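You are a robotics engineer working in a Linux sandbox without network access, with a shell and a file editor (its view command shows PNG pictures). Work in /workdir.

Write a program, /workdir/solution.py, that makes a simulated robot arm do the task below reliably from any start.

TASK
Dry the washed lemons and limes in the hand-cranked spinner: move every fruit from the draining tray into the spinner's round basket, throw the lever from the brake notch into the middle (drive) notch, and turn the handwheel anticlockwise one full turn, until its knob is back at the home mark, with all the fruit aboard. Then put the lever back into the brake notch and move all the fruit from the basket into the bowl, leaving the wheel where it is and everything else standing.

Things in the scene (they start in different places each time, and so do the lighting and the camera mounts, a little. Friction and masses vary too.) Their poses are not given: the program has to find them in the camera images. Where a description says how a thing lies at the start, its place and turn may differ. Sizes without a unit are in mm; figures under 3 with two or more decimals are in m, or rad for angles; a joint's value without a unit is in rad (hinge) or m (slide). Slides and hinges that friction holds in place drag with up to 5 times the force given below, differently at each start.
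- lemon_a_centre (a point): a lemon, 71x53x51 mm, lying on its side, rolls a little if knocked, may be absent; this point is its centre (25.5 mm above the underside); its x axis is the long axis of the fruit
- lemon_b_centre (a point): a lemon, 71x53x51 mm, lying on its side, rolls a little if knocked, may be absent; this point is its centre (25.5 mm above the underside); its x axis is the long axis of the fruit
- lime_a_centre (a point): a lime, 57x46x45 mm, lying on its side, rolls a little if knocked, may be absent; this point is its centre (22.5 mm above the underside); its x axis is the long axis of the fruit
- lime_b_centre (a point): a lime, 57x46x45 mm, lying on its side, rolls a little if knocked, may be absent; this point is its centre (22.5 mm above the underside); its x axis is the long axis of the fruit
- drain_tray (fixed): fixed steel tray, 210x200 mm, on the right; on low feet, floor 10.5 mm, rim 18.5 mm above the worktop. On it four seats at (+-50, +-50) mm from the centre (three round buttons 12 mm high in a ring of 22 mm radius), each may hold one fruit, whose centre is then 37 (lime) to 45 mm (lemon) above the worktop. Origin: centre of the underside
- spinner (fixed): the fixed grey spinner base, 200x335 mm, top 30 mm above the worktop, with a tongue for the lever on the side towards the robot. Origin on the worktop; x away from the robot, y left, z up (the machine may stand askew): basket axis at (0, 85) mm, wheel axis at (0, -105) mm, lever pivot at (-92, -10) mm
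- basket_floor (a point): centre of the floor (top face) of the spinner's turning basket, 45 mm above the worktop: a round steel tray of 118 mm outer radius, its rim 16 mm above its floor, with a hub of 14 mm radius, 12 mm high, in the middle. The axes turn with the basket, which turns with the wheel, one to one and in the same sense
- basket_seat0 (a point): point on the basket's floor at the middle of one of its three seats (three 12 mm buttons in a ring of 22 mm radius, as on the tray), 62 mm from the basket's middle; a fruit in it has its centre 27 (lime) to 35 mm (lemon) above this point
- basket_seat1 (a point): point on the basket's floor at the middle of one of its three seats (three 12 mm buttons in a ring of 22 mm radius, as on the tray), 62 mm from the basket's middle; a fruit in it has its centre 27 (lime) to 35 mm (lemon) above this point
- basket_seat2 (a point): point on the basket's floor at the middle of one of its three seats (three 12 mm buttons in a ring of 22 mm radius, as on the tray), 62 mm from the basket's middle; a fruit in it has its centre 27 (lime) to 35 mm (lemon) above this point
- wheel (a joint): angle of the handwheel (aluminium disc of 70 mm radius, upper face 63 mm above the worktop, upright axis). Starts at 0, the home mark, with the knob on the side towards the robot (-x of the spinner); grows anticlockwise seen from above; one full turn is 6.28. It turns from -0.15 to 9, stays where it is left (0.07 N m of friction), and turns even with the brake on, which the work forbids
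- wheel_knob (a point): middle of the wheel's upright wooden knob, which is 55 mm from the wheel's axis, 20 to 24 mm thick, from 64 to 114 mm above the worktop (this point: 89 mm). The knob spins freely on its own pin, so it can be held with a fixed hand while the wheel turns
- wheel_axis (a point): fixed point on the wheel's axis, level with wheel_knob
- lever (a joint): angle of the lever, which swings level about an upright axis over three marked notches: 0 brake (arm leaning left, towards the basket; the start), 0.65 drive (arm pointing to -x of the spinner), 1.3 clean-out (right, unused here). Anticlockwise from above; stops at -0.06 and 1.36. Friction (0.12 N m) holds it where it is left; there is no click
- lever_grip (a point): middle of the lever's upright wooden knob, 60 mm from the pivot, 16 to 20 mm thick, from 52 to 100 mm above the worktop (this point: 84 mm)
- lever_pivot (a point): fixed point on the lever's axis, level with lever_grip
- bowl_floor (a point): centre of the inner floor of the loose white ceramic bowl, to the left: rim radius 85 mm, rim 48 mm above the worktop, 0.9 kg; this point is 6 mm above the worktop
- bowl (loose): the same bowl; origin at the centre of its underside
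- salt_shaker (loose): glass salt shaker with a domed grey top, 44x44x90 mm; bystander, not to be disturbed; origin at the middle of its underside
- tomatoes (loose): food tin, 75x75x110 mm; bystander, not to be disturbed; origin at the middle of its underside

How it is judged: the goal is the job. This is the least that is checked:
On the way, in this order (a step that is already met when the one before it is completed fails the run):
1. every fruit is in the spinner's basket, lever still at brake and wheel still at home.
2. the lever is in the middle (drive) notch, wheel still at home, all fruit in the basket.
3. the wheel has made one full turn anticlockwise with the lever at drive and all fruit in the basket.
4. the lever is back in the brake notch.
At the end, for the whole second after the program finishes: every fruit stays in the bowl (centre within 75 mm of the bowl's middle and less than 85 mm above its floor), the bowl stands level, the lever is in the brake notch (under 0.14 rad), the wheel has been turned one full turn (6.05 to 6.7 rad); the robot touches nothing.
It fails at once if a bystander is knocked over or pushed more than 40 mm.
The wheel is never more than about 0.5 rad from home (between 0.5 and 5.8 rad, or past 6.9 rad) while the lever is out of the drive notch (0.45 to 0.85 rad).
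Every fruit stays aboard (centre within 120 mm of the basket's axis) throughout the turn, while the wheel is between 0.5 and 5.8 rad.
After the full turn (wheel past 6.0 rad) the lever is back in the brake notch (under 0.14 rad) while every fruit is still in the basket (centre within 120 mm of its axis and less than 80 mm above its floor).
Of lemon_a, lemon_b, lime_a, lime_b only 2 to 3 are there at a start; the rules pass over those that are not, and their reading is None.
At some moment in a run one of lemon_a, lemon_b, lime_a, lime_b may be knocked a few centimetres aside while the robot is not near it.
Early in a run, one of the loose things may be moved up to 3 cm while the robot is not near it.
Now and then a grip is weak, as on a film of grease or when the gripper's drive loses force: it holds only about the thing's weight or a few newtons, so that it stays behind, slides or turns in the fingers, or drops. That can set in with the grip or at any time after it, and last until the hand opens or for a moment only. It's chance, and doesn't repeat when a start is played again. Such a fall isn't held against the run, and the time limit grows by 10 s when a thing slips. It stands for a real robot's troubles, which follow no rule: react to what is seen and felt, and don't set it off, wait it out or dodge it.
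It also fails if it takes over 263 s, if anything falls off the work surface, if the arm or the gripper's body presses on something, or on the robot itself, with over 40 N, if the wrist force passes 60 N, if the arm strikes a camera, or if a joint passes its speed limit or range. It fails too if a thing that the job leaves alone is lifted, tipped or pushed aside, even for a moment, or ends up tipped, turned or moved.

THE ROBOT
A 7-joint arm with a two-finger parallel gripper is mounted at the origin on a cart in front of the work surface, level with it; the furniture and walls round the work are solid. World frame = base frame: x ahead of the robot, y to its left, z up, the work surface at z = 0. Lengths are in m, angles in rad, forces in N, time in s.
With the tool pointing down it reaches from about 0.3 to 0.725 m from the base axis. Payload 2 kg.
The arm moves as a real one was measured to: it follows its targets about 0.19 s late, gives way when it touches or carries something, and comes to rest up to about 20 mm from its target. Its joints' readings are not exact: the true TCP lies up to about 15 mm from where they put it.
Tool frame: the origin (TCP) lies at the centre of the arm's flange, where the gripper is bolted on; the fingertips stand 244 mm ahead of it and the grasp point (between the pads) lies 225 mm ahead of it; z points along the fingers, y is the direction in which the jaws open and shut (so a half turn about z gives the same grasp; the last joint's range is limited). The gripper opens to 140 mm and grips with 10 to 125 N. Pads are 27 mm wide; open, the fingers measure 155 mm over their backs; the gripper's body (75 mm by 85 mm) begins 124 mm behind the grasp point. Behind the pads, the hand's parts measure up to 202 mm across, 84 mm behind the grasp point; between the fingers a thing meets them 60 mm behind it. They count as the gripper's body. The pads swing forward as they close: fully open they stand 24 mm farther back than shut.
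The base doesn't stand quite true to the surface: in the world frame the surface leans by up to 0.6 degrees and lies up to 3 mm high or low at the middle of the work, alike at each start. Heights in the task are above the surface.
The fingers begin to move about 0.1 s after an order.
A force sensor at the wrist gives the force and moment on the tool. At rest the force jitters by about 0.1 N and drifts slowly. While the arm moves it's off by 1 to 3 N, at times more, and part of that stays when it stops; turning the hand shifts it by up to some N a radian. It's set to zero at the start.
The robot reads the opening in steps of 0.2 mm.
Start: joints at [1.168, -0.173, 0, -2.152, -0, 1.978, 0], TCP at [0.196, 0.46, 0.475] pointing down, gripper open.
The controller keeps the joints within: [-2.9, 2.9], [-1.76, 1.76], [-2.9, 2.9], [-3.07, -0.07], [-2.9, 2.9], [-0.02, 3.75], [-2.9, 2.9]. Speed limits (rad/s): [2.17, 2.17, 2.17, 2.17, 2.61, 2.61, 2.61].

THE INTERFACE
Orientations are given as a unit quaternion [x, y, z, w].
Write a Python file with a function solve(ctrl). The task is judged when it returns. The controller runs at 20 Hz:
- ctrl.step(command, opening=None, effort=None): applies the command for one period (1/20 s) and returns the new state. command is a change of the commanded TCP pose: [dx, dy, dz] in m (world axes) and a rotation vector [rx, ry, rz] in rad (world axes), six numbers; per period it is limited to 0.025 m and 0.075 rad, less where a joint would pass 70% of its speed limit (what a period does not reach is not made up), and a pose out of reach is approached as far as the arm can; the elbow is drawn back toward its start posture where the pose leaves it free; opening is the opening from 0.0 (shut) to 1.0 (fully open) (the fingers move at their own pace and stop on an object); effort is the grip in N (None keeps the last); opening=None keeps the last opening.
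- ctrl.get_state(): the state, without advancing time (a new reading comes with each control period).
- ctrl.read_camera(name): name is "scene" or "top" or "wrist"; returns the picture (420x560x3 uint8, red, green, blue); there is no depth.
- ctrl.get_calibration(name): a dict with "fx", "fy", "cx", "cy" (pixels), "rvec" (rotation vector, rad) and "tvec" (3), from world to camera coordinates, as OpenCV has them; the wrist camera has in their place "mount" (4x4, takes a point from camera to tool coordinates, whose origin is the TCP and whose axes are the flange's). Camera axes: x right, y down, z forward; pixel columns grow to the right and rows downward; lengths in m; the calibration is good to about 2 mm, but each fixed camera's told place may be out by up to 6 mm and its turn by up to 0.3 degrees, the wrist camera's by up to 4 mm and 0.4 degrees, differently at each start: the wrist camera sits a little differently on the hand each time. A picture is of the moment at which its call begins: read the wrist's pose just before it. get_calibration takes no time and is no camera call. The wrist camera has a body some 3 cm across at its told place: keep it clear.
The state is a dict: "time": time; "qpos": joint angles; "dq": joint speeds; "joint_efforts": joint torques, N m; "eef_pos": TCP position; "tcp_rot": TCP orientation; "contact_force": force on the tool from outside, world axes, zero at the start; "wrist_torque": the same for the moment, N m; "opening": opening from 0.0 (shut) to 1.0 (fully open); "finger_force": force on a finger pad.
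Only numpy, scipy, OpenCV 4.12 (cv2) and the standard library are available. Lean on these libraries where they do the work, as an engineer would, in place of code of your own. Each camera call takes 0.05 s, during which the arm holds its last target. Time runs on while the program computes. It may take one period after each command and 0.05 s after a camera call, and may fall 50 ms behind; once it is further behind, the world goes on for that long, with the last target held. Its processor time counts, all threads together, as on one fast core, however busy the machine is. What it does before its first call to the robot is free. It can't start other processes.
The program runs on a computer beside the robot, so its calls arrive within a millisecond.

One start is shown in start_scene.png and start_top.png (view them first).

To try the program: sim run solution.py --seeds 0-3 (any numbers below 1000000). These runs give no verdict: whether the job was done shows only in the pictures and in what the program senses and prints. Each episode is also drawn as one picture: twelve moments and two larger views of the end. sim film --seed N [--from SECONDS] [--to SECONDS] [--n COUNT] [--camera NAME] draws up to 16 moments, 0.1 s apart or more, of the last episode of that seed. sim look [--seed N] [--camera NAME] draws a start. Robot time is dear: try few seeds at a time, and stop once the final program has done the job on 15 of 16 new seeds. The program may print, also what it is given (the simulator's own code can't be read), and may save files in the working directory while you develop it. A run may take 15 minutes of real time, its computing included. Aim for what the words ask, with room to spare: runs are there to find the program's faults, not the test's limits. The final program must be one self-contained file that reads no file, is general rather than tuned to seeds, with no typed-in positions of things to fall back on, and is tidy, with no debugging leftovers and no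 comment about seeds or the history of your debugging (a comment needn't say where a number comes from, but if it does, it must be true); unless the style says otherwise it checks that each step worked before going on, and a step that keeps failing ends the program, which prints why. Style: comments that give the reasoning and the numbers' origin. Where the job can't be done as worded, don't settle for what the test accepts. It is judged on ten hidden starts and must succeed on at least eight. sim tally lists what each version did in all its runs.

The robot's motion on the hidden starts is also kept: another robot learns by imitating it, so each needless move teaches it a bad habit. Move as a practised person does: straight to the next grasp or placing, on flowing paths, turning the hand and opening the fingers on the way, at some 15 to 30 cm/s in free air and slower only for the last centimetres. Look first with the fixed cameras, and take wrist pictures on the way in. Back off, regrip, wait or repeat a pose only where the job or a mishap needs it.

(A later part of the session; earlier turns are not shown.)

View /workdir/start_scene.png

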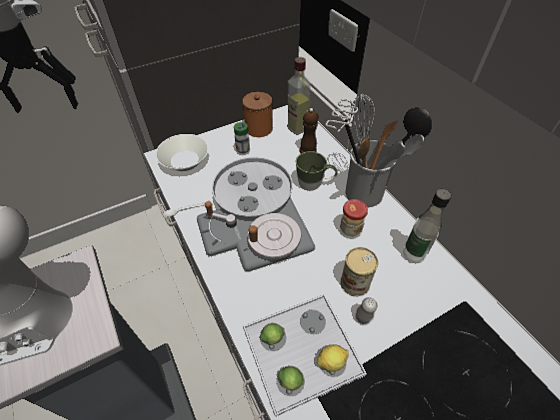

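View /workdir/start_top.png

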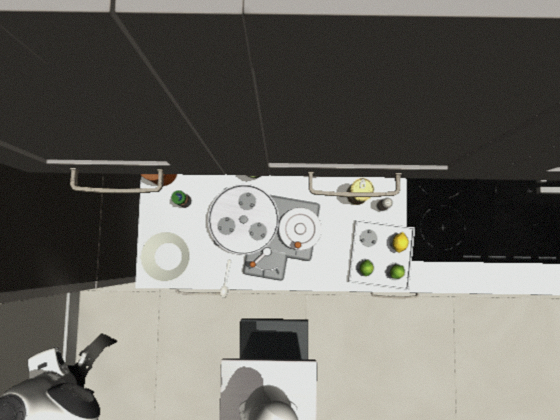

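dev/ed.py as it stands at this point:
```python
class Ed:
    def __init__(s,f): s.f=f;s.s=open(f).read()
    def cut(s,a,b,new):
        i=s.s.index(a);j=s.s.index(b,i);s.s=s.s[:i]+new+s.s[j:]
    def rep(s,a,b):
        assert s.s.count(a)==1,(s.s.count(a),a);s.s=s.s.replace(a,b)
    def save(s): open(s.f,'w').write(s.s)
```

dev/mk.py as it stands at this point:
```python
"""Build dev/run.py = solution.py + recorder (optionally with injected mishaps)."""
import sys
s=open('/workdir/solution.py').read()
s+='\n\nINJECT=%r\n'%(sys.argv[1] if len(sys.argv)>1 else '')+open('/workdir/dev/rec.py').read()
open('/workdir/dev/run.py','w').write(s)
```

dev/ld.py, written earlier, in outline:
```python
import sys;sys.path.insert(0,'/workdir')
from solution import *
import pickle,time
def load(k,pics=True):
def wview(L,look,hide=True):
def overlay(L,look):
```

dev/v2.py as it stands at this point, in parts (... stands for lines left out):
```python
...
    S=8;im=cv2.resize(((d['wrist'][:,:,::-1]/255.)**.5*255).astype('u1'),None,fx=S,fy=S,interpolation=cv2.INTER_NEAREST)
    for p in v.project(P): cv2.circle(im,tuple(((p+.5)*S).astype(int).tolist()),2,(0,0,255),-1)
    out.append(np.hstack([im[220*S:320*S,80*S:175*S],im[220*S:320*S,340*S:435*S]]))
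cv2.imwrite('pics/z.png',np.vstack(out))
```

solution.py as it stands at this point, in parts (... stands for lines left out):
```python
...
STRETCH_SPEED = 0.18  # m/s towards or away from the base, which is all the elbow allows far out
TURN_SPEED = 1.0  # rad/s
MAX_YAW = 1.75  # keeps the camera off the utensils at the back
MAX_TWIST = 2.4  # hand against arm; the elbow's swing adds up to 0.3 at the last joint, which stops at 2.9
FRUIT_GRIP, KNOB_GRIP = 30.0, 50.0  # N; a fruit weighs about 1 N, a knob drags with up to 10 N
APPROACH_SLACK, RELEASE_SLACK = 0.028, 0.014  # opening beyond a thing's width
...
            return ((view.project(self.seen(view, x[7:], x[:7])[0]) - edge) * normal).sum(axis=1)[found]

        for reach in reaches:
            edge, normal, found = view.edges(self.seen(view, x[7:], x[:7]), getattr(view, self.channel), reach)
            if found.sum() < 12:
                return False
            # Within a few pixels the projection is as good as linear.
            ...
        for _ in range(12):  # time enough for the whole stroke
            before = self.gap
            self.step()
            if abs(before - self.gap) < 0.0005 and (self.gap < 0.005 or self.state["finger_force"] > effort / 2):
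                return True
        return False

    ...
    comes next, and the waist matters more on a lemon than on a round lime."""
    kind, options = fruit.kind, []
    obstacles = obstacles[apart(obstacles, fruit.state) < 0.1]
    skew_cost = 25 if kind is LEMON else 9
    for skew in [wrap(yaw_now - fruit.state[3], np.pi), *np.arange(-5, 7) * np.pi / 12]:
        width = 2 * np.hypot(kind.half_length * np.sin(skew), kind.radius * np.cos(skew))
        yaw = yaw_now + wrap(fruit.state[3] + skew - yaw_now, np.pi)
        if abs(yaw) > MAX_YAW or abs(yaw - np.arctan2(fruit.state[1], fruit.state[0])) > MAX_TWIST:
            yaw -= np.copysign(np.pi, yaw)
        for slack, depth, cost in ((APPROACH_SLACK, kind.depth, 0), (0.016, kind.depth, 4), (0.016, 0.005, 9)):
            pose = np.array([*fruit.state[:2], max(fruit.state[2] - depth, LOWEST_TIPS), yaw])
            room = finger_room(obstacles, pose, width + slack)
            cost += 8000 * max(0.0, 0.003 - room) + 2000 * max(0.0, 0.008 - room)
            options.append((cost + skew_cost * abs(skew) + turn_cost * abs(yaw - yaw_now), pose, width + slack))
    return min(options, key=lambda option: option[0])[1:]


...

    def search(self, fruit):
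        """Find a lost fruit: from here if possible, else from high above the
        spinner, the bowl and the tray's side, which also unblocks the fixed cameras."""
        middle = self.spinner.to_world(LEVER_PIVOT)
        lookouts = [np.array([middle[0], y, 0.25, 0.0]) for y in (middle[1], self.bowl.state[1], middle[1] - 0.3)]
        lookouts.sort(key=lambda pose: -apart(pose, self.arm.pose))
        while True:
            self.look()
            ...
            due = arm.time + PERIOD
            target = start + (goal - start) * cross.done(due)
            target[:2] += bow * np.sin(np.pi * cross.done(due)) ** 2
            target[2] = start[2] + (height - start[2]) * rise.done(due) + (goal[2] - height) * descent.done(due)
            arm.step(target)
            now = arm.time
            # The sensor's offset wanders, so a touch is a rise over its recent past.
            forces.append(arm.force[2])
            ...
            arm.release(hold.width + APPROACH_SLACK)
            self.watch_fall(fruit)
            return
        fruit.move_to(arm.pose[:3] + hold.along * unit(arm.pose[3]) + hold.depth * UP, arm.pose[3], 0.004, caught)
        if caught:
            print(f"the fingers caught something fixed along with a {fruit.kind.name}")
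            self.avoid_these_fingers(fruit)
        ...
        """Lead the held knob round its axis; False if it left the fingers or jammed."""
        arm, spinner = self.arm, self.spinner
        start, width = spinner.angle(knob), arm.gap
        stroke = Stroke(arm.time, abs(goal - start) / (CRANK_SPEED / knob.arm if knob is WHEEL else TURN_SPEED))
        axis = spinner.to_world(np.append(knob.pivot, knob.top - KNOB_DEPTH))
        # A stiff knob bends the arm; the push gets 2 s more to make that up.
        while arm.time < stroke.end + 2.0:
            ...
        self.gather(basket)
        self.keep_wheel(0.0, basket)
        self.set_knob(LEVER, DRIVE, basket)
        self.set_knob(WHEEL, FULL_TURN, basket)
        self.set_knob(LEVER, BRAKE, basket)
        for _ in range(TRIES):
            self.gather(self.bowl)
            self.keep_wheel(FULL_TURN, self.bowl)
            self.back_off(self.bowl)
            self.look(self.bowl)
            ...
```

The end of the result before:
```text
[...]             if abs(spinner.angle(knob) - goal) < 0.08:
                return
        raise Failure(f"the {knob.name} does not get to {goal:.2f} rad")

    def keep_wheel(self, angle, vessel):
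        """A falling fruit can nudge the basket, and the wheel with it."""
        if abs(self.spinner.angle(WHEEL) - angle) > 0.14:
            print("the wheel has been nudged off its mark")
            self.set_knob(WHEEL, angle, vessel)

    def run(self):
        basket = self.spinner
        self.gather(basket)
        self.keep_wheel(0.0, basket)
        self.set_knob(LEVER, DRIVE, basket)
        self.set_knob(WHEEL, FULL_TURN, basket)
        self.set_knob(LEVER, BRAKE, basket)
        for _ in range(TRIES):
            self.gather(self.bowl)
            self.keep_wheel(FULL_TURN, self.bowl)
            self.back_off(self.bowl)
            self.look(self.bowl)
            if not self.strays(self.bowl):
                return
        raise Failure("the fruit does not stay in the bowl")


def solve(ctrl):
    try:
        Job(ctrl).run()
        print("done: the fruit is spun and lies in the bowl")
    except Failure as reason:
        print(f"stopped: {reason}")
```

```bash
cd /workdir && cat > dev/p7.py <<'E'
from ed import Ed
e=Ed('/workdir/solution.py')
e.rep('''            edge, normal, found = view.edges(self.seen(view, x[7:], x[:7]), getattr(view, self.channel), reach)
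''','''            outline = self.seen(view, x[7:], x[:7])
            edge, normal, found = view.edges(outline, getattr(view, self.channel), reach)
''')
e.rep('''            if abs(before - self.gap) < 0.0005 and (self.gap < 0.005 or self.state["finger_force"] > effort / 2):
''','''            firm = self.state["finger_force"] > effort / 2
            if abs(before - self.gap) < 0.0005 and (firm or self.gap < 0.005):
''')
e.rep('''        for slack, depth, cost in ((APPROACH_SLACK, kind.depth, 0), (0.016, kind.depth, 4), (0.016, 0.005, 9)):
''','''        effort = skew_cost * abs(skew) + turn_cost * abs(yaw - yaw_now)
        for slack, depth, cost in manners:
''')
e.rep('''            options.append((cost + skew_cost * abs(skew) + turn_cost * abs(yaw - yaw_now), pose, width + slack))
''','''            options.append((cost + effort, pose, width + slack))
''')
e.rep("effort = skew_cost * abs(skew)","yaw_cost = skew_cost * abs(skew)")
e.rep("(cost + effort, pose","(cost + yaw_cost, pose")
e.rep('''    skew_cost = 25 if kind is LEMON else 9
''','''    skew_cost = 25 if kind is LEMON else 9
    # (slack, depth, cost): as usual, with the fingers less open, and shallow as well.
    manners = (APPROACH_SLACK, kind.depth, 0), (0.016, kind.depth, 4), (0.016, 0.005, 9)
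''')
e.rep('''            if (fruit.lost or apart(point, fruit.state) > 0.04) \\
                    and Fruit(Belief(), fruit.kind, point, sighting.yaw).fit(view, reaches=(3, 2), least=0.65):
''','''            trial = Fruit(Belief(), fruit.kind, point, sighting.yaw)
            if (fruit.lost or apart(point, fruit.state) > 0.04) and trial.fit(view, None, (3, 2), least=0.65):
''')
e.rep('''        middle = self.spinner.to_world(LEVER_PIVOT)
        lookouts = [np.array([middle[0], y, 0.25, 0.0]) for y in (middle[1], self.bowl.state[1], middle[1] - 0.3)]
''','''        x = self.spinner.to_world(LEVER_PIVOT)[0]
        lookouts = [np.array([x, thing.state[1], 0.25, 0.0]) for thing in (self.spinner, self.bowl, self.tray)]
''')
e.rep('''        spinner, the bowl and the tray's side, which also unblocks the fixed cameras."""
        x = self.spinner.to_world(LEVER_PIVOT)[0]
        lookouts = [np.array([x, thing.state[1], 0.25, 0.0]) for thing in (self.spinner, self.bowl, self.tray)]
''','''        spinner, the bowl and the tray, which also unblocks the fixed cameras."""
        lookouts = [np.array([self.spinner.to_world(LEVER_PIVOT)[0], thing.state[1], 0.25, 0.0])
                    for thing in (self.spinner, self.bowl, self.tray)]
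''')
e.rep('''            target[2] = start[2] + (height - start[2]) * rise.done(due) + (goal[2] - height) * descent.done(due)
''','''            target[2] = start[2] + (height - start[2]) * rise.done(due)
            target[2] -= (height - goal[2]) * descent.done(due)
''')
e.rep('''        fruit.move_to(arm.pose[:3] + hold.along * unit(arm.pose[3]) + hold.depth * UP, arm.pose[3], 0.004, caught)
''','''        centre = arm.pose[:3] + hold.along * unit(arm.pose[3]) + hold.depth * UP
        fruit.move_to(centre, arm.pose[3], 0.004, upset=False)
''')
e.rep('''        stroke = Stroke(arm.time, abs(goal - start) / (CRANK_SPEED / knob.arm if knob is WHEEL else TURN_SPEED))
''','''        rate = CRANK_SPEED / knob.arm if knob is WHEEL else TURN_SPEED
        stroke = Stroke(arm.time, abs(goal - start) / rate)
''')
e.rep("the elbow's swing adds up to 0.3 at the last joint, which stops at 2.9","the elbow's swing adds some 0.2 at the last joint, which stops at 2.9")
e.rep('''        self.set_knob(WHEEL, FULL_TURN, basket)
''','''        self.set_knob(WHEEL, FULL_TURN, basket)
        if self.strays(basket):  # the wheel's stop at 9 rad allows no second turn
            print("a fruit may not have been aboard for the whole turn")
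''')
e.rep('''            self.gather(self.bowl)
            self.keep_wheel''','''            self.gather(self.bowl)
            self.keep_wheel''')
e.save()
s=open('/workdir/dev/inj_mix.py').read()
a=s.index("    S=[[");b=s.index("    ev('scen")
s=s[:a]+'''    S=[[('in','z',.045),('wheel',4.4)],[('in','d',.085),('wheel',2.6)],[],[]][k%4]
'''+s[b:]
open('/workdir/dev/inj_mix.py','w').write(s)
E
cd dev && python3 p7.py && cd .. && awk 'length>110{print FNR": "length}' solution.py; mkdir -p data/i2 && mv data/ev_* data/run_* data/pic_* data/scen_* data/i2/; python3 dev/mk.py mix && time sim run dev/run.py --seeds 24-27; for k in 0 1 2 3; do echo == $k; cat data/ev_$k.txt; done
```

```text
seed 24: ran (58.84 s, 0.29 s of it while the program computed)
  peaks (forces smoothed over 0.04 s; joint_speed as a share of its limit): {'wrist_N': 7.52, 'joint_speed': 0.55}
  printed:
    7.09 !! a lemon slipped from the fingers
    33.39 !! lost the wheel's knob
    57.24 !! done: the fruit is spun and lies in the bowl
    log 2
seed 25: ran (45.47 s, 0.22 s of it while the program computed)
  peaks (forces smoothed over 0.04 s; joint_speed as a share of its limit): {'wrist_N': 8.77, 'joint_speed': 0.42}
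  printed:
    43.88 !! done: the fruit is spun and lies in the bowl
    log 0
seed 26: ran (73.95 s, 0.45 s of it while the program computed)
  peaks (forces smoothed over 0.04 s; joint_speed as a share of its limit): {'wrist_N': 9.31, 'joint_speed': 0.52}
  printed:
    6.72 !! a lemon slipped from the fingers
    41.12 !! lost the wheel's knob
    72.33 !! done: the fruit is spun and lies in the bowl
    log 3
seed 27: ran (60.08 s, 0.33 s of it while the program computed)
  peaks (forces smoothed over 0.04 s; joint_speed as a share of its limit): {'wrist_N': 8.97, 'joint_speed': 0.51}
  printed:
    58.50 !! done: the fruit is spun and lies in the bowl
    log 1
seed 24 drawn, picture: /workdir/pics/film_39_24.png
seed 25 drawn, picture: /workdir/pics/film_39_25.png
seed 26 drawn, picture: /workdir/pics/film_39_26.png
seed 27 drawn, picture: /workdir/pics/film_39_27.png
4 run
== 0
0.00 scenario 2 []
4.73 travel 1.3 pose [ 528.7 -317.8   33.   241.6] err [-1.3  0.3 -0.2  8.8] F [-0.8  0.3 -0.3]
5.03 pick lemon True [  530.   -318.1    46.3 -2908.8   982.5] [-0.3 15.1 49. ] F [-0.6  0.4  0.1]
7.68 travel 2.3 pose [556.5 -47.6  64.6 -43.8] err [-1.8 -1.3 -0.5 11.5] F [-1.1  0.7 -0.1]
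7.93 placed; wheel -0.002
11.03 travel 0.7 pose [ 519.9 -419.3   35.4 -483.1] err [-0.3  0.3 -0.5 -9.3] F [-0.8  0.4  0. ]
11.33 pick lemon True [ 520.2 -419.6   49.  2667.8  987. ] [-1.6 13.3 48.8] F [-0.4  1.   0.5]
14.98 travel 3.1 pose [563.6  59.4  66.2 -50.2] err [-2.8 -1.  -0.9  6.6] F [-2.   1.1  2.9]
15.23 placed; wheel -0.001
17.38 travel 3.0 pose [ 449.1  -42.5   74.5 -738.2] err [-2.8  0.9  0.3  8.6] F [-0.1  0.5 -0.3]
19.38 swing lever True 0.631 gap 16.9 F [ 1.   2.3 -1.3] trim [-1.2 -6.1  4.9]
19.68 set lever 0.631
21.73 travel 1.2 pose [ 526.7 -181.1   88.8  -62.2] err [-0.5 -0.8 -0.7 -5.1] F [-0.1  0.2 -0.3]
27.08 swing wheel True 6.263 gap 20.5 F [ 2.8  1.6 -3.4] trim [-0.3 -6.5  4.6]
27.38 set wheel 6.273
29.53 travel 2.4 pose [433.5 -79.7  73.9 -84.4] err [-2.4  0.1 -0.4 -8.6] F [ 0.1  0.1 -0.1]
31.48 swing lever True 0.019 gap 16.9 F [-3.4 -1.2  1.5] trim [4.5 6.2 4.5]
31.78 set lever 0.019
33.93 travel 1.6 pose [ 552.9  -47.    65.  -188.5] err [-0.7 -0.2 -1.5  3.5] F [-0.3  0.4 -0.2]
34.23 pick lemon True [ 553.6  -46.8   79.5 6091.2  972.3] [-0.4 14.5 47.9] F [-0.2  0.8  2.1]
37.08 travel 1.3 pose [572.8 221.8  22.3 -54.3] err [-0.4 -1.2  0.2  2.5] F [-0.4  0.2 -0.3]
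37.33 placed; wheel 6.277
39.53 travel 2.0 pose [560.2  61.3  66.8 -62.4] err [-1.6  0.6 -0.9 -8.4] F [-0.2  0.3 -0.2]
39.83 pick lemon True [ 561.8   60.7   80.7 6229.2  983.6] [ 0.  13.5 48.8] F [-0.6  0.3  1.3]
42.28 travel 1.8 pose [513.  222.2  33.  -53.5] err [-0.9 -1.5  0.2  2.5] F [ 0.   0.1 -1. ]
42.53 placed; wheel 6.269
43.83 travel 0.9 pose [514.1 223.1 145.6 -60.1] err [ 0.3 -0.6  0.6 -4.1] F [-0.2  0.3  0.6]
43.88 !! done: the fruit is spun and lies in the bowl
== 1
0.00 scenario 3 []
4.85 travel 1.6 pose [ 451.1 -324.7   32.1  922.1] err [-1.5 -0.4  0.2  2.1] F [-0.7 -0.1 -0.6]
5.15 pick lemon True [ 452.6 -324.4   44.9  920.   976.9] [-0.8 14.3 49.7] F [-0.1 -0.3 -0.3]
8.10 travel 2.9 pose [581.7  19.5  64.4 -64.5] err [-0.2 -2.8 -0.2  6.8] F [-1.3 -0.5 -1.5]
8.35 placed; wheel -0.007
11.35 travel 1.0 pose [ 548.4 -328.6   32.7  647.6] err [-0.5  0.8  0.4  7.3] F [-0.8 -0.3 -0.5]
11.65 pick lemon True [  548.9  -329.4    45.3 -2501.4   975.5] [-1.4 12.5 49.7] F [-1.   0.1  2.5]
14.95 travel 2.2 pose [588.5 126.8  64.8 -66.5] err [-1.4 -1.3 -1.2  7.4] F [-1.6 -0.2 -1.4]
15.20 placed; wheel 0.002
18.95 travel 1.3 pose [ 545.9 -433.2   30.3  594.1] err [-0.8  1.  -0.  -6.2] F [-0.8 -0.6 -0.5]
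19.25 pick lime True [  546.8  -434.3    40.3 -2640.9   997.2] [-2.4  9.9 42.9] F [-1.3  0.7  2.2]
22.75 travel 1.5 pose [680.3  65.5  63.1 -68.5] err [ 0.5 -0.9  1.2  7.2] F [-1.4 -0.  -0.7]
23.00 placed; wheel -0.003
26.00 travel 3.4 pose [ 467.4   22.4   71.  -677. ] err [-3.   0.8 -1.3  9.5] F [-2.1 -0.7 -0.1]
27.95 swing lever True 0.631 gap 16.9 F [-1.5  3.1 -1.3] trim [-1.9 -7.9  4.9]
28.25 set lever 0.631
30.25 travel 1.4 pose [ 546.3 -115.2   86.7  -81.5] err [-0.2 -1.4 -0.2 -5. ] F [-1.3 -0.5 -0.9]
35.55 swing wheel True 6.264 gap 20.5 F [ 0.1  1.3 -1.4] trim [-0.2 -3.2  4.6]
35.85 set wheel 6.277
37.95 travel 2.7 pose [ 454.7  -10.9   71.5 -110.7] err [-2.5 -0.7 -0.8 -4.6] F [-0.6 -0.9 -0.4]
40.00 swing lever True 0.019 gap 16.9 F [-4.4 -3.7  0.4] trim [6.3 8.6 4.6]
40.30 set lever 0.029
42.45 travel 1.6 pose [ 571.1   24.    60.4 -218.7] err [-0.6 -0.  -1.4  7.4] F [-1.4 -0.4 -0.4]
42.70 pick lemon True [ 571.7   24.    74.9 6053.7  975.6] [-0.3 14.6 51.3] F [-1.6 -0.5  0.8]
45.65 travel 4.2 pose [ 443.5  285.7   18.7 -572.3] err [ 0.6 -0.3 -1.1  4.1] F [-3.4 -1.1  4.4]
45.90 placed; wheel 6.266
48.25 travel 2.4 pose [ 583.1  132.4   59.5 -173.2] err [-1.2  0.9 -1.9 -9.5] F [-1.2 -0.5 -0.6]
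48.50 pick lemon True [ 584.3  131.5   74.3 6104.2  975.9] [ 0.1 14.6 51.3] F [-1.3 -0.9 -1. ]
50.90 travel 2.0 pose [ 493.2  258.3   31.7 -570.1] err [-1.8 -0.5  0.6  5.6] F [-1.8 -0.4 -1.2]
51.15 placed; wheel 6.263
53.70 travel 1.4 pose [ 676.7   65.3   60.  -266.8] err [ 0.2 -0.4 -1.3 -1.1] F [-1.7 -0.6 -0.7]
54.00 pick lime True [ 676.5   65.7   71.3 6060.   993.7] [-0.9 11.1 42.6] F [-3.2 -0.8  1.8]
56.95 travel 3.0 pose [420.5 252.8  41.4 429. ] err [-2.7 -1.1 -0.3  4.5] F [-0.7 -0.1 -1.1]
57.20 placed; wheel 6.262
58.45 travel 1.1 pose [423.2 253.1 145.8 419.6] err [-0.1 -0.8  0.8 -4.9] F [-1.2 -0.8  0.7]
58.50 !! done: the fruit is spun and lies in the bowl
== 2
0.00 scenario 1 [('in', 'd', 0.085), ('wheel', 2.6)]
4.74 travel 2.6 pose [ 442.3 -313.7   31.6 1734.4] err [ -2.5  -0.1  -0.9 -10.2] F [-0.8 -0.5 -1. ]
5.04 pick lemon True [ 444.7 -313.6   45.5 1757.   974.2] [-1.4 14.4 50.2] F [-0.3  0.1 -0.2]
6.39 INJECT ('in', 'd', 0.085) [ 0.483 -0.225  0.15   1.343]
7.09 travel None pose [ 537.6 -106.2  162.8  778.7] err [-28.9 -63.3   2.8 233.9] F [-0.6 -0.3  0.5]
7.09 !! a lemon slipped from the fingers
7.79 placed; wheel 0.001
11.89 travel 1.9 pose [  430.2  -140.6    15.6 -1369.2] err [-1.8  0.2  0.6  7.2] F [ 1.9  0.1 -0.1]
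12.19 pick lemon True [ 432.  -140.8   26.6 1765.2  963.7] [-0.1 11.  52. ] F [ 1.5 -0.   0.7]
15.19 travel 1.3 pose [606.6  49.6  68.9   1. ] err [-0.1 -0.1 -1.4 -6.7] F [-0.4  0.8  2.2]
15.44 placed; wheel -0.002
18.99 travel 1.5 pose [ 449.  -415.4   31.7 1576.3] err [-0.2  0.1  1.4 -4.4] F [-0.2 -0.2 -0.3]
19.29 pick lime True [ 449.2 -415.4   40.3 1647.3  987.7] [ 1.4  8.7 42.9] F [-1.4 -0.2  2.3]
23.04 travel 3.4 pose [605.6 155.4  67.   15.7] err [-0.7  1.4 -1.4  7.7] F [-0.1  1.1  0.5]
23.29 placed; wheel 0.004
25.49 travel 2.7 pose [ 494.9   41.8   72.6 -627.3] err [-2.6 -0.6 -0.5  7.4] F [ 0.9  0.6 -0.4]
27.34 swing lever True 0.631 gap 16.9 F [-0.1  3.5 -1.2] trim [-1.1 -5.2  5. ]
27.64 set lever 0.631
29.64 travel 0.6 pose [583.2 -89.1  88.1   0.1] err [-0.1 -0.5 -0.2 -5.1] F [ 0.5  0.6 -1. ]
32.09 INJECT ('wheel', 2.6) [ 0.688 -0.113  0.088  0.012]
33.14 swing wheel False 3.865 gap 20.5 F [ 0.6 -0.5 -2.1] trim [-1.5  1.4  4.8]
33.39 !! lost the wheel's knob
34.94 travel 3.3 pose [649.8 -34.3 147.9  13.5] err [ 0.3 -1.6  2.9  8.3] F [ 0.6  0.6 -0.2]
36.59 travel 3.9 pose [657.7 -35.7  84.3  13.1] err [ 0.1  0.8 -3.8  8.3] F [ 0.4  0.9 -0.2]
38.89 swing wheel True 6.278 gap 20.7 F [ 3.2  2.2 -3.5] trim [-0.7 -3.1  5.3]
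39.19 set wheel 6.277
41.29 travel 3.0 pose [483.    8.5  72.7 -31.3] err [-2.9  0.3 -0.6 -7.7] F [ 0.8  0.2 -0.4]
43.44 swing lever True 0.020 gap 16.9 F [-1.2 -2.5 -0.5] trim [4.2 8.3 5. ]
43.74 set lever 0.030
47.04 travel 0.6 pose [568.  132.9  70.7 774.1] err [-0.1  0.3  0.5 -7.2] F [ 0.1  0.2 -0.3]
47.29 pick lemon True [ 568.1  132.6   75.2 7064.4  950.9] [-0.9  4.2 52. ] F [-0.   0.2  0.6]
49.94 travel 2.1 pose [533.8 233.3  28.1   9.7] err [-1.1 -1.7  0.5  4.2] F [ 0.2  0.8 -0.7]
50.19 placed; wheel 6.272
52.89 travel 0.9 pose [ 608.2  159.8   61.5 -325.5] err [ 0.   0.6  0.6 -5.2] F [0.3 0.8 0.1]
53.19 pick lime True [ 608.1  159.1   70.9 5959.   981.2] [-0.2  9.5 42.4] F [-0.4  0.6  2.6]
55.59 travel 2.5 pose [483.9 234.3  20.    7.6] err [-2.3 -0.7  0.9  1.9] F [-0.1  1.2 -1.1]
55.84 placed; wheel 6.272
57.19 travel 0.3 pose [486.3 234.7 145.1   1.7] err [ 0.1 -0.3  0.1 -3.9] F [0.5 1.3 0.6]
57.24 !! done: the fruit is spun and lies in the bowl
== 3
0.00 scenario 0 [('in', 'z', 0.045), ('wheel', 4.4)]
4.88 travel 1.7 pose [ 432.8 -314.3   31.8  155.7] err [ -1.3   0.2  -1.  -12.4] F [-0.2  0.3 -0.7]
5.17 pick lemon True [  434.1  -314.5    45.8 -2973.5   953.9] [-0.5 14.9 49.9] F [-0.2  0.5 -0.7]
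6.03 INJECT ('in', 'z', 0.045) [ 0.445 -0.297  0.095  0.172]
6.72 travel None pose [ 505.8 -133.4  160.1  130.3] err [-16.1 -24.9   0.   13.1] F [-0.7  1.2 -0.2]
6.72 !! a lemon slipped from the fingers
7.62 placed; wheel 0.001
11.07 travel 1.5 pose [ 442.9 -176.    17.7 1310.3] err [-1.5  0.3  0.1 -4.3] F [ 0.2  0.4 -0.3]
11.38 pick lemon True [  444.5  -176.2    30.7 -1827.    956.9] [ 0.1 12.7 49.2] F [0.4 0.1 0.6]
14.18 travel 3.7 pose [567.6  -6.5  71.9  87.3] err [ 0.6  1.  -1.1  6.5] F [-0.3  0.3 -0.4]
14.43 placed; wheel 0.006
17.62 travel 0.8 pose [ 537.9 -320.4   33.9 -841.1] err [  0.5   0.4   0.5 -12.5] F [-0.4  0.1 -0.9]
17.93 pick lime True [ 537.4 -320.9   43.4 2291.7  970.8] [-1.   9.5 42.9] F [-0.5 -0.1 -0.8]
21.07 travel 2.1 pose [556.3  99.1  64.8  80. ] err [ 0.6 -0.4 -1.2  1.5] F [-0.1 -0.5  1.8]
21.32 placed; wheel 0.017
24.98 travel 1.7 pose [ 542.6 -416.3   29.4 1174.6] err [ 0.2  1.4 -1.   4.8] F [ 0.  -0.  -0.7]
25.27 pick lime True [ 542.4 -417.7   40.5 1218.2  982.3] [-0.4  9.6 42.4] F [-1.8  0.8  1.8]
28.68 travel 2.7 pose [654.1  51.8  65.8  81.4] err [-1.1 -2.3 -0.6  6.3] F [ 0.1  0.2 -1.2]
28.93 placed; wheel 0.020
31.82 travel 3.2 pose [ 454.3  -20.7   75.2 -560.1] err [-2.8 -0.1 -1.4  5.2] F [ 0.  -0.2  0.3]
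33.83 swing lever True 0.631 gap 16.9 F [ 4.5  2.  -7.3] trim [-0.8 -7.7  5.2]
34.12 set lever 0.621
36.23 travel 1.9 pose [ 551.9 -145.7   92.9   69.3] err [ 0.1 -1.9 -0.4 -4.6] F [ 0.   0.1 -0.7]
39.83 INJECT ('wheel', 4.4) [ 0.617 -0.086  0.093  0.079]
40.88 swing wheel False 5.854 gap 0.0 F [-0.1 -0.5  0.1] trim [-1.   0.1  4.3]
41.12 !! lost the wheel's knob
42.38 travel 2.8 pose [ 551.3 -144.4  147.6   70.4] err [ 0.1 -1.   2.6 -3.5] F [ 0.  -0.2 -0.1]
43.88 travel 2.3 pose [ 662.  -136.3  151.    82.8] err [ 0.8 -0.7 -2.1  8.8] F [-0.1 -0.2  0.2]
45.38 travel 2.9 pose [598.9 -84.6  90.6  80.6] err [-2.2  1.1 -1.7  5.8] F [-0.  -0.3 -1.2]
47.58 swing wheel True 6.267 gap 20.5 F [ 0.6  1.8 -1.8] trim [-1.1 -6.6  4.9]
47.88 set wheel 6.263
50.02 travel 2.9 pose [445.2 -55.5  76.6  50.5] err [-2.8  0.8 -0.1 -5.7] F [ 0.1  0.4 -0.5]
52.02 swing lever True 0.019 gap 16.9 F [-2.9 -2.6  0.5] trim [3.7 8.2 4.8]
52.33 set lever 0.019
55.42 travel 0.3 pose [566.3  -6.2  68.4 169.4] err [ 0.2  0.1  0.2 -5.7] F [ 0.1 -0.1 -0.7]
55.73 pick lemon True [ 566.1   -6.4   81.2 6460.7  963.3] [-0.5 12.6 47.7] F [-1.1  0.3  2.4]
58.62 travel 1.7 pose [532.8 266.1  23.2  77.7] err [ 0.2  0.1 -1.2  4.1] F [-0.5 -0.2  2.3]
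58.88 placed; wheel 6.277
61.52 travel 0.9 pose [558.1  98.3  65.2 226.8] err [-0.7  0.3  0.5 -4.5] F [ 0.4  0.6 -0.2]
61.83 pick lime True [ 558.8   98.    74.7 9657.7  965.9] [-0.2  9.5 42.9] F [-0.2  0.1  1. ]
64.38 travel 2.0 pose [471.4 267.5  29.   79.2] err [-0.7 -1.9  0.1  4. ] F [ 0.4 -0.  -0.9]
64.62 placed; wheel 6.282
67.62 travel 1.2 pose [650.5  56.5  67.4 230. ] err [ 0.   1.1  0.4 -3.4] F [-0.3  0.4 -0.6]
67.92 pick lime True [ 650.5   55.3   77.  9426.4  966.5] [-1.4  9.5 42.6] F [-0.1  0.5  0.7]
70.83 travel 3.5 pose [559.8 268.4  51.6  82. ] err [1.8 0.8 2.8 6.9] F [0.4 0.8 1.3]
71.08 placed; wheel 6.286
72.28 travel 0.9 pose [557.5 266.8 144.9  76.8] err [-0.5 -0.8 -0.1  1.6] F [ 0.1 -0.1  0.3]
72.33 !! done: the fruit is spun and lies in the bowl

real	8m7.456s
user	0m0.054s
sys	0m0.009s
```

View /workdir/pics/film_39_27.png

View /workdir/pics/film_39_24.png

```bash
cd /workdir && export OMP_NUM_THREADS=1 OPENBLAS_NUM_THREADS=1 && sim tally | tail -5; cat > dev/path.py <<'E'
from ld import *
rows=[]
for k in sys.argv[1:]:
    S=load(int(k),False)['steps'];t=np.array([s[0]['time'] for s in S]);P=[];Y=[]
    for s in S:R,p,_=flange(s[0]['qpos']+s[5]);P.append(p+R@TIP);Y.append(np.arctan2(R[1,0],R[0,0]))
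    P=np.array(P);v=np.linalg.norm(np.gradient(P,t,axis=0),axis=1);im=np.full((520,1800,3),255,'u1');x=t/t[-1]*1800
    def pl(y,c):cv2.polylines(im,[np.c_[x,y].astype('i4')],False,c,1,cv2.LINE_AA)
    for y in(250,175,100,400):cv2.line(im,(0,y),(1800,y),(200,200,200))
    for s in range(0,int(t[-1]),5):cv2.putText(im,str(s),(int(s/t[-1]*1800),12),0,.45,(0,0,0))
    pl(250-v*500,(255,0,0));pl(510-P[:,2]*1000,(0,0,0));pl(400-np.array(Y)*60,(0,160,0));pl(510-np.array([s[0]['opening'] for s in S])*140,(0,0,255));rows.append(im)
cv2.imwrite('pics/z.png',np.vstack(rows))
E
python3 dev/path.py 0 1
```

View /workdir/pics/z.png

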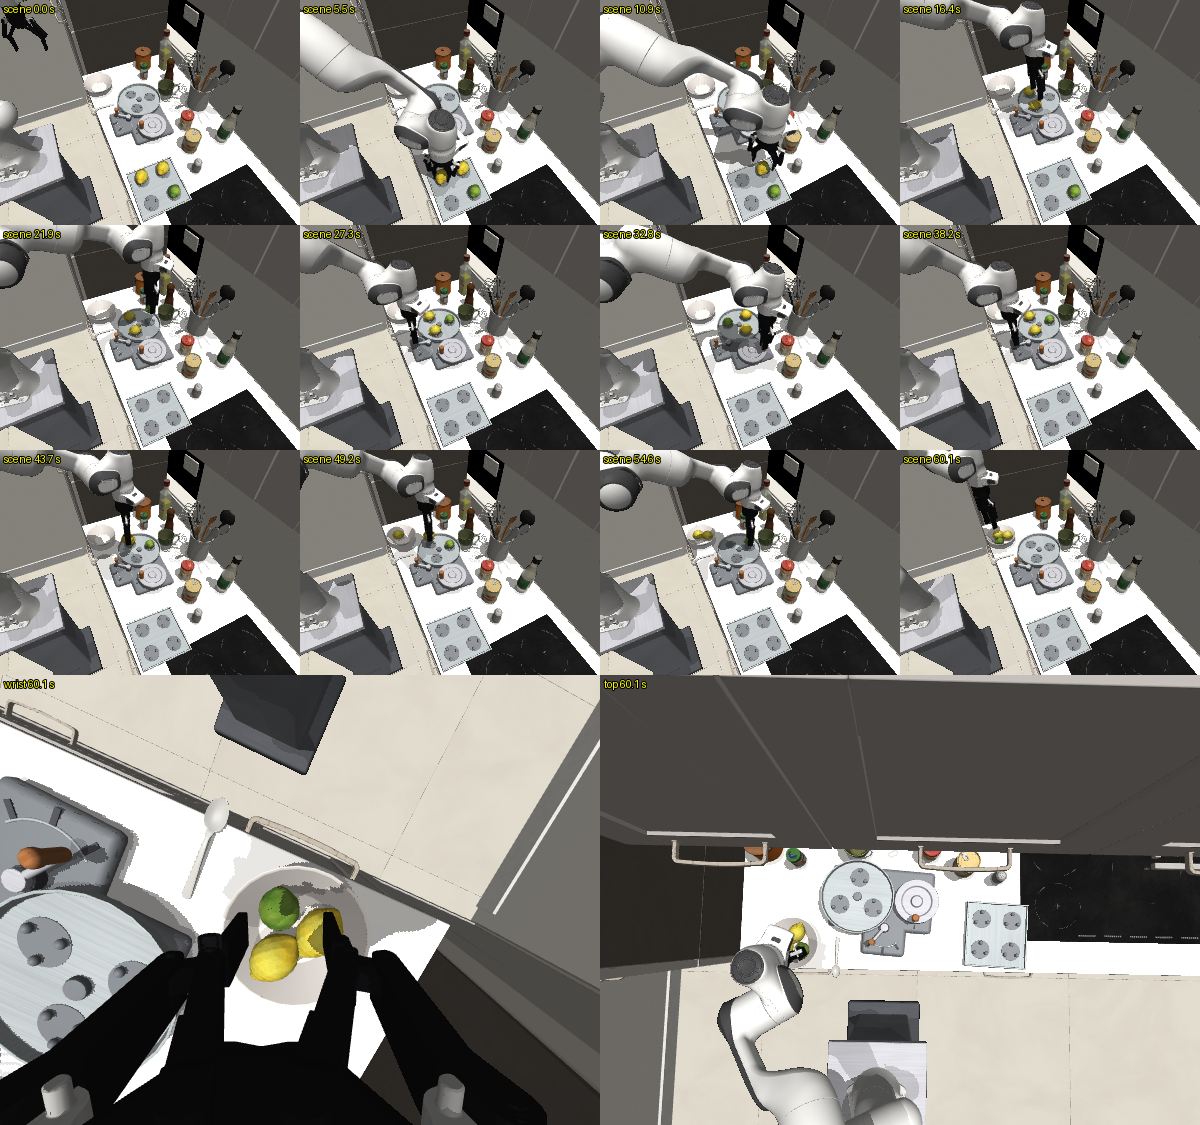

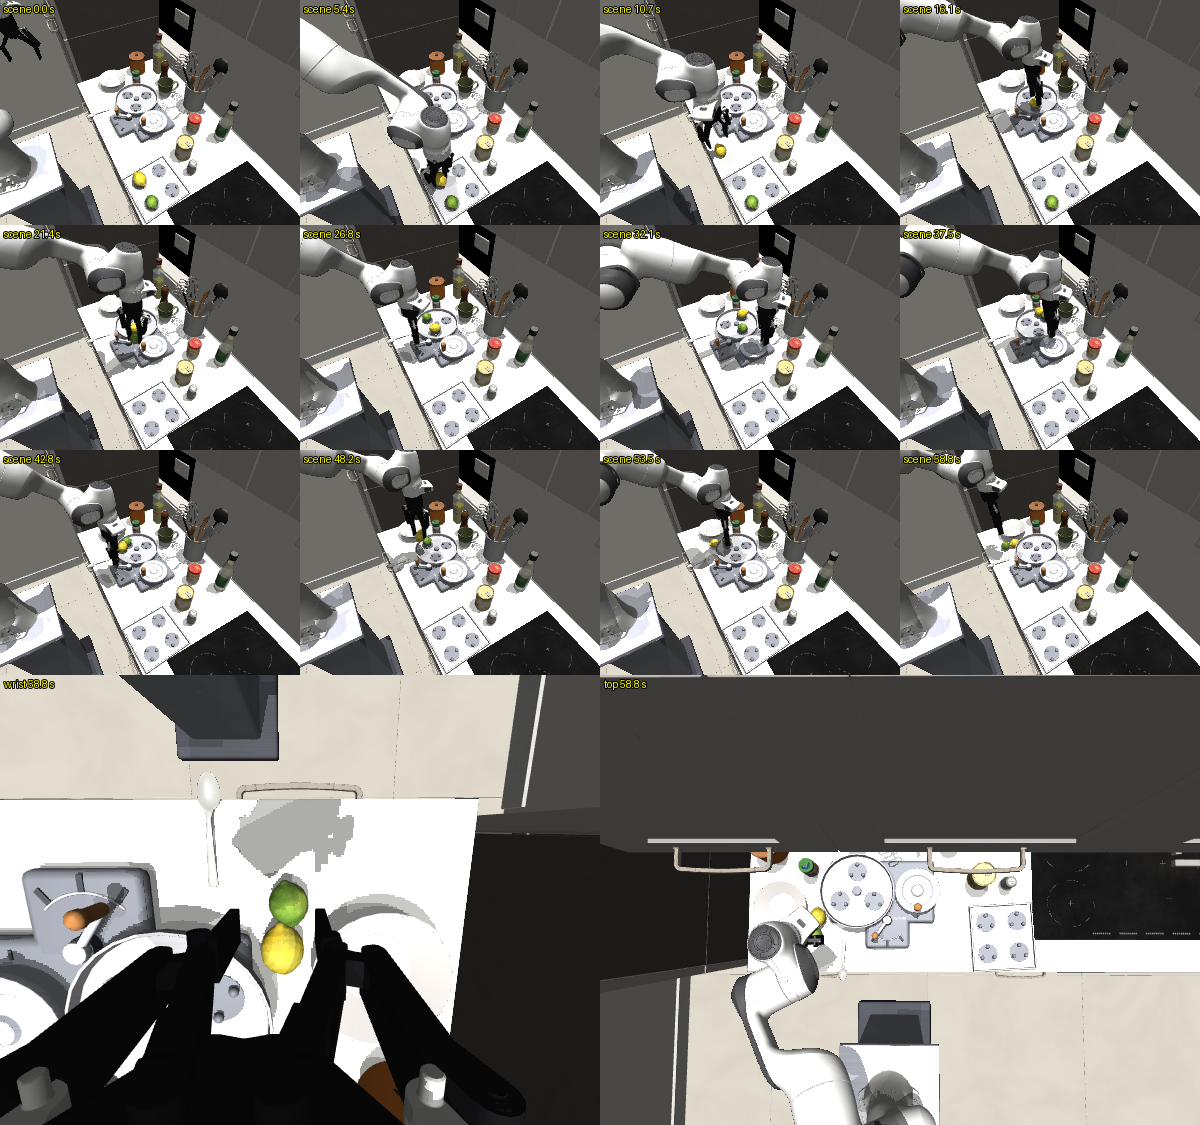

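```text
version 6, dev/run.py: 2 runs, on seeds 6-7; peak wrist force 45 N, highest fall 63 mm, largest shift of a thing to be left alone 0 mm
version 7, dev/run.py: 4 runs, on seeds 16-19; peak wrist force 25 N, highest fall 933 mm, largest shift of a thing to be left alone 0 mm
version 8, dev/run.py: 4 runs, on seeds 20-23; peak wrist force 11 N, highest fall 75 mm, largest shift of a thing to be left alone 0 mm
version 9, dev/run.py: 4 runs, on seeds 24-27; peak wrist force 9 N, highest fall 118 mm, largest shift of a thing to be left alone 0 mm
The program as it stands hasn't run.
```

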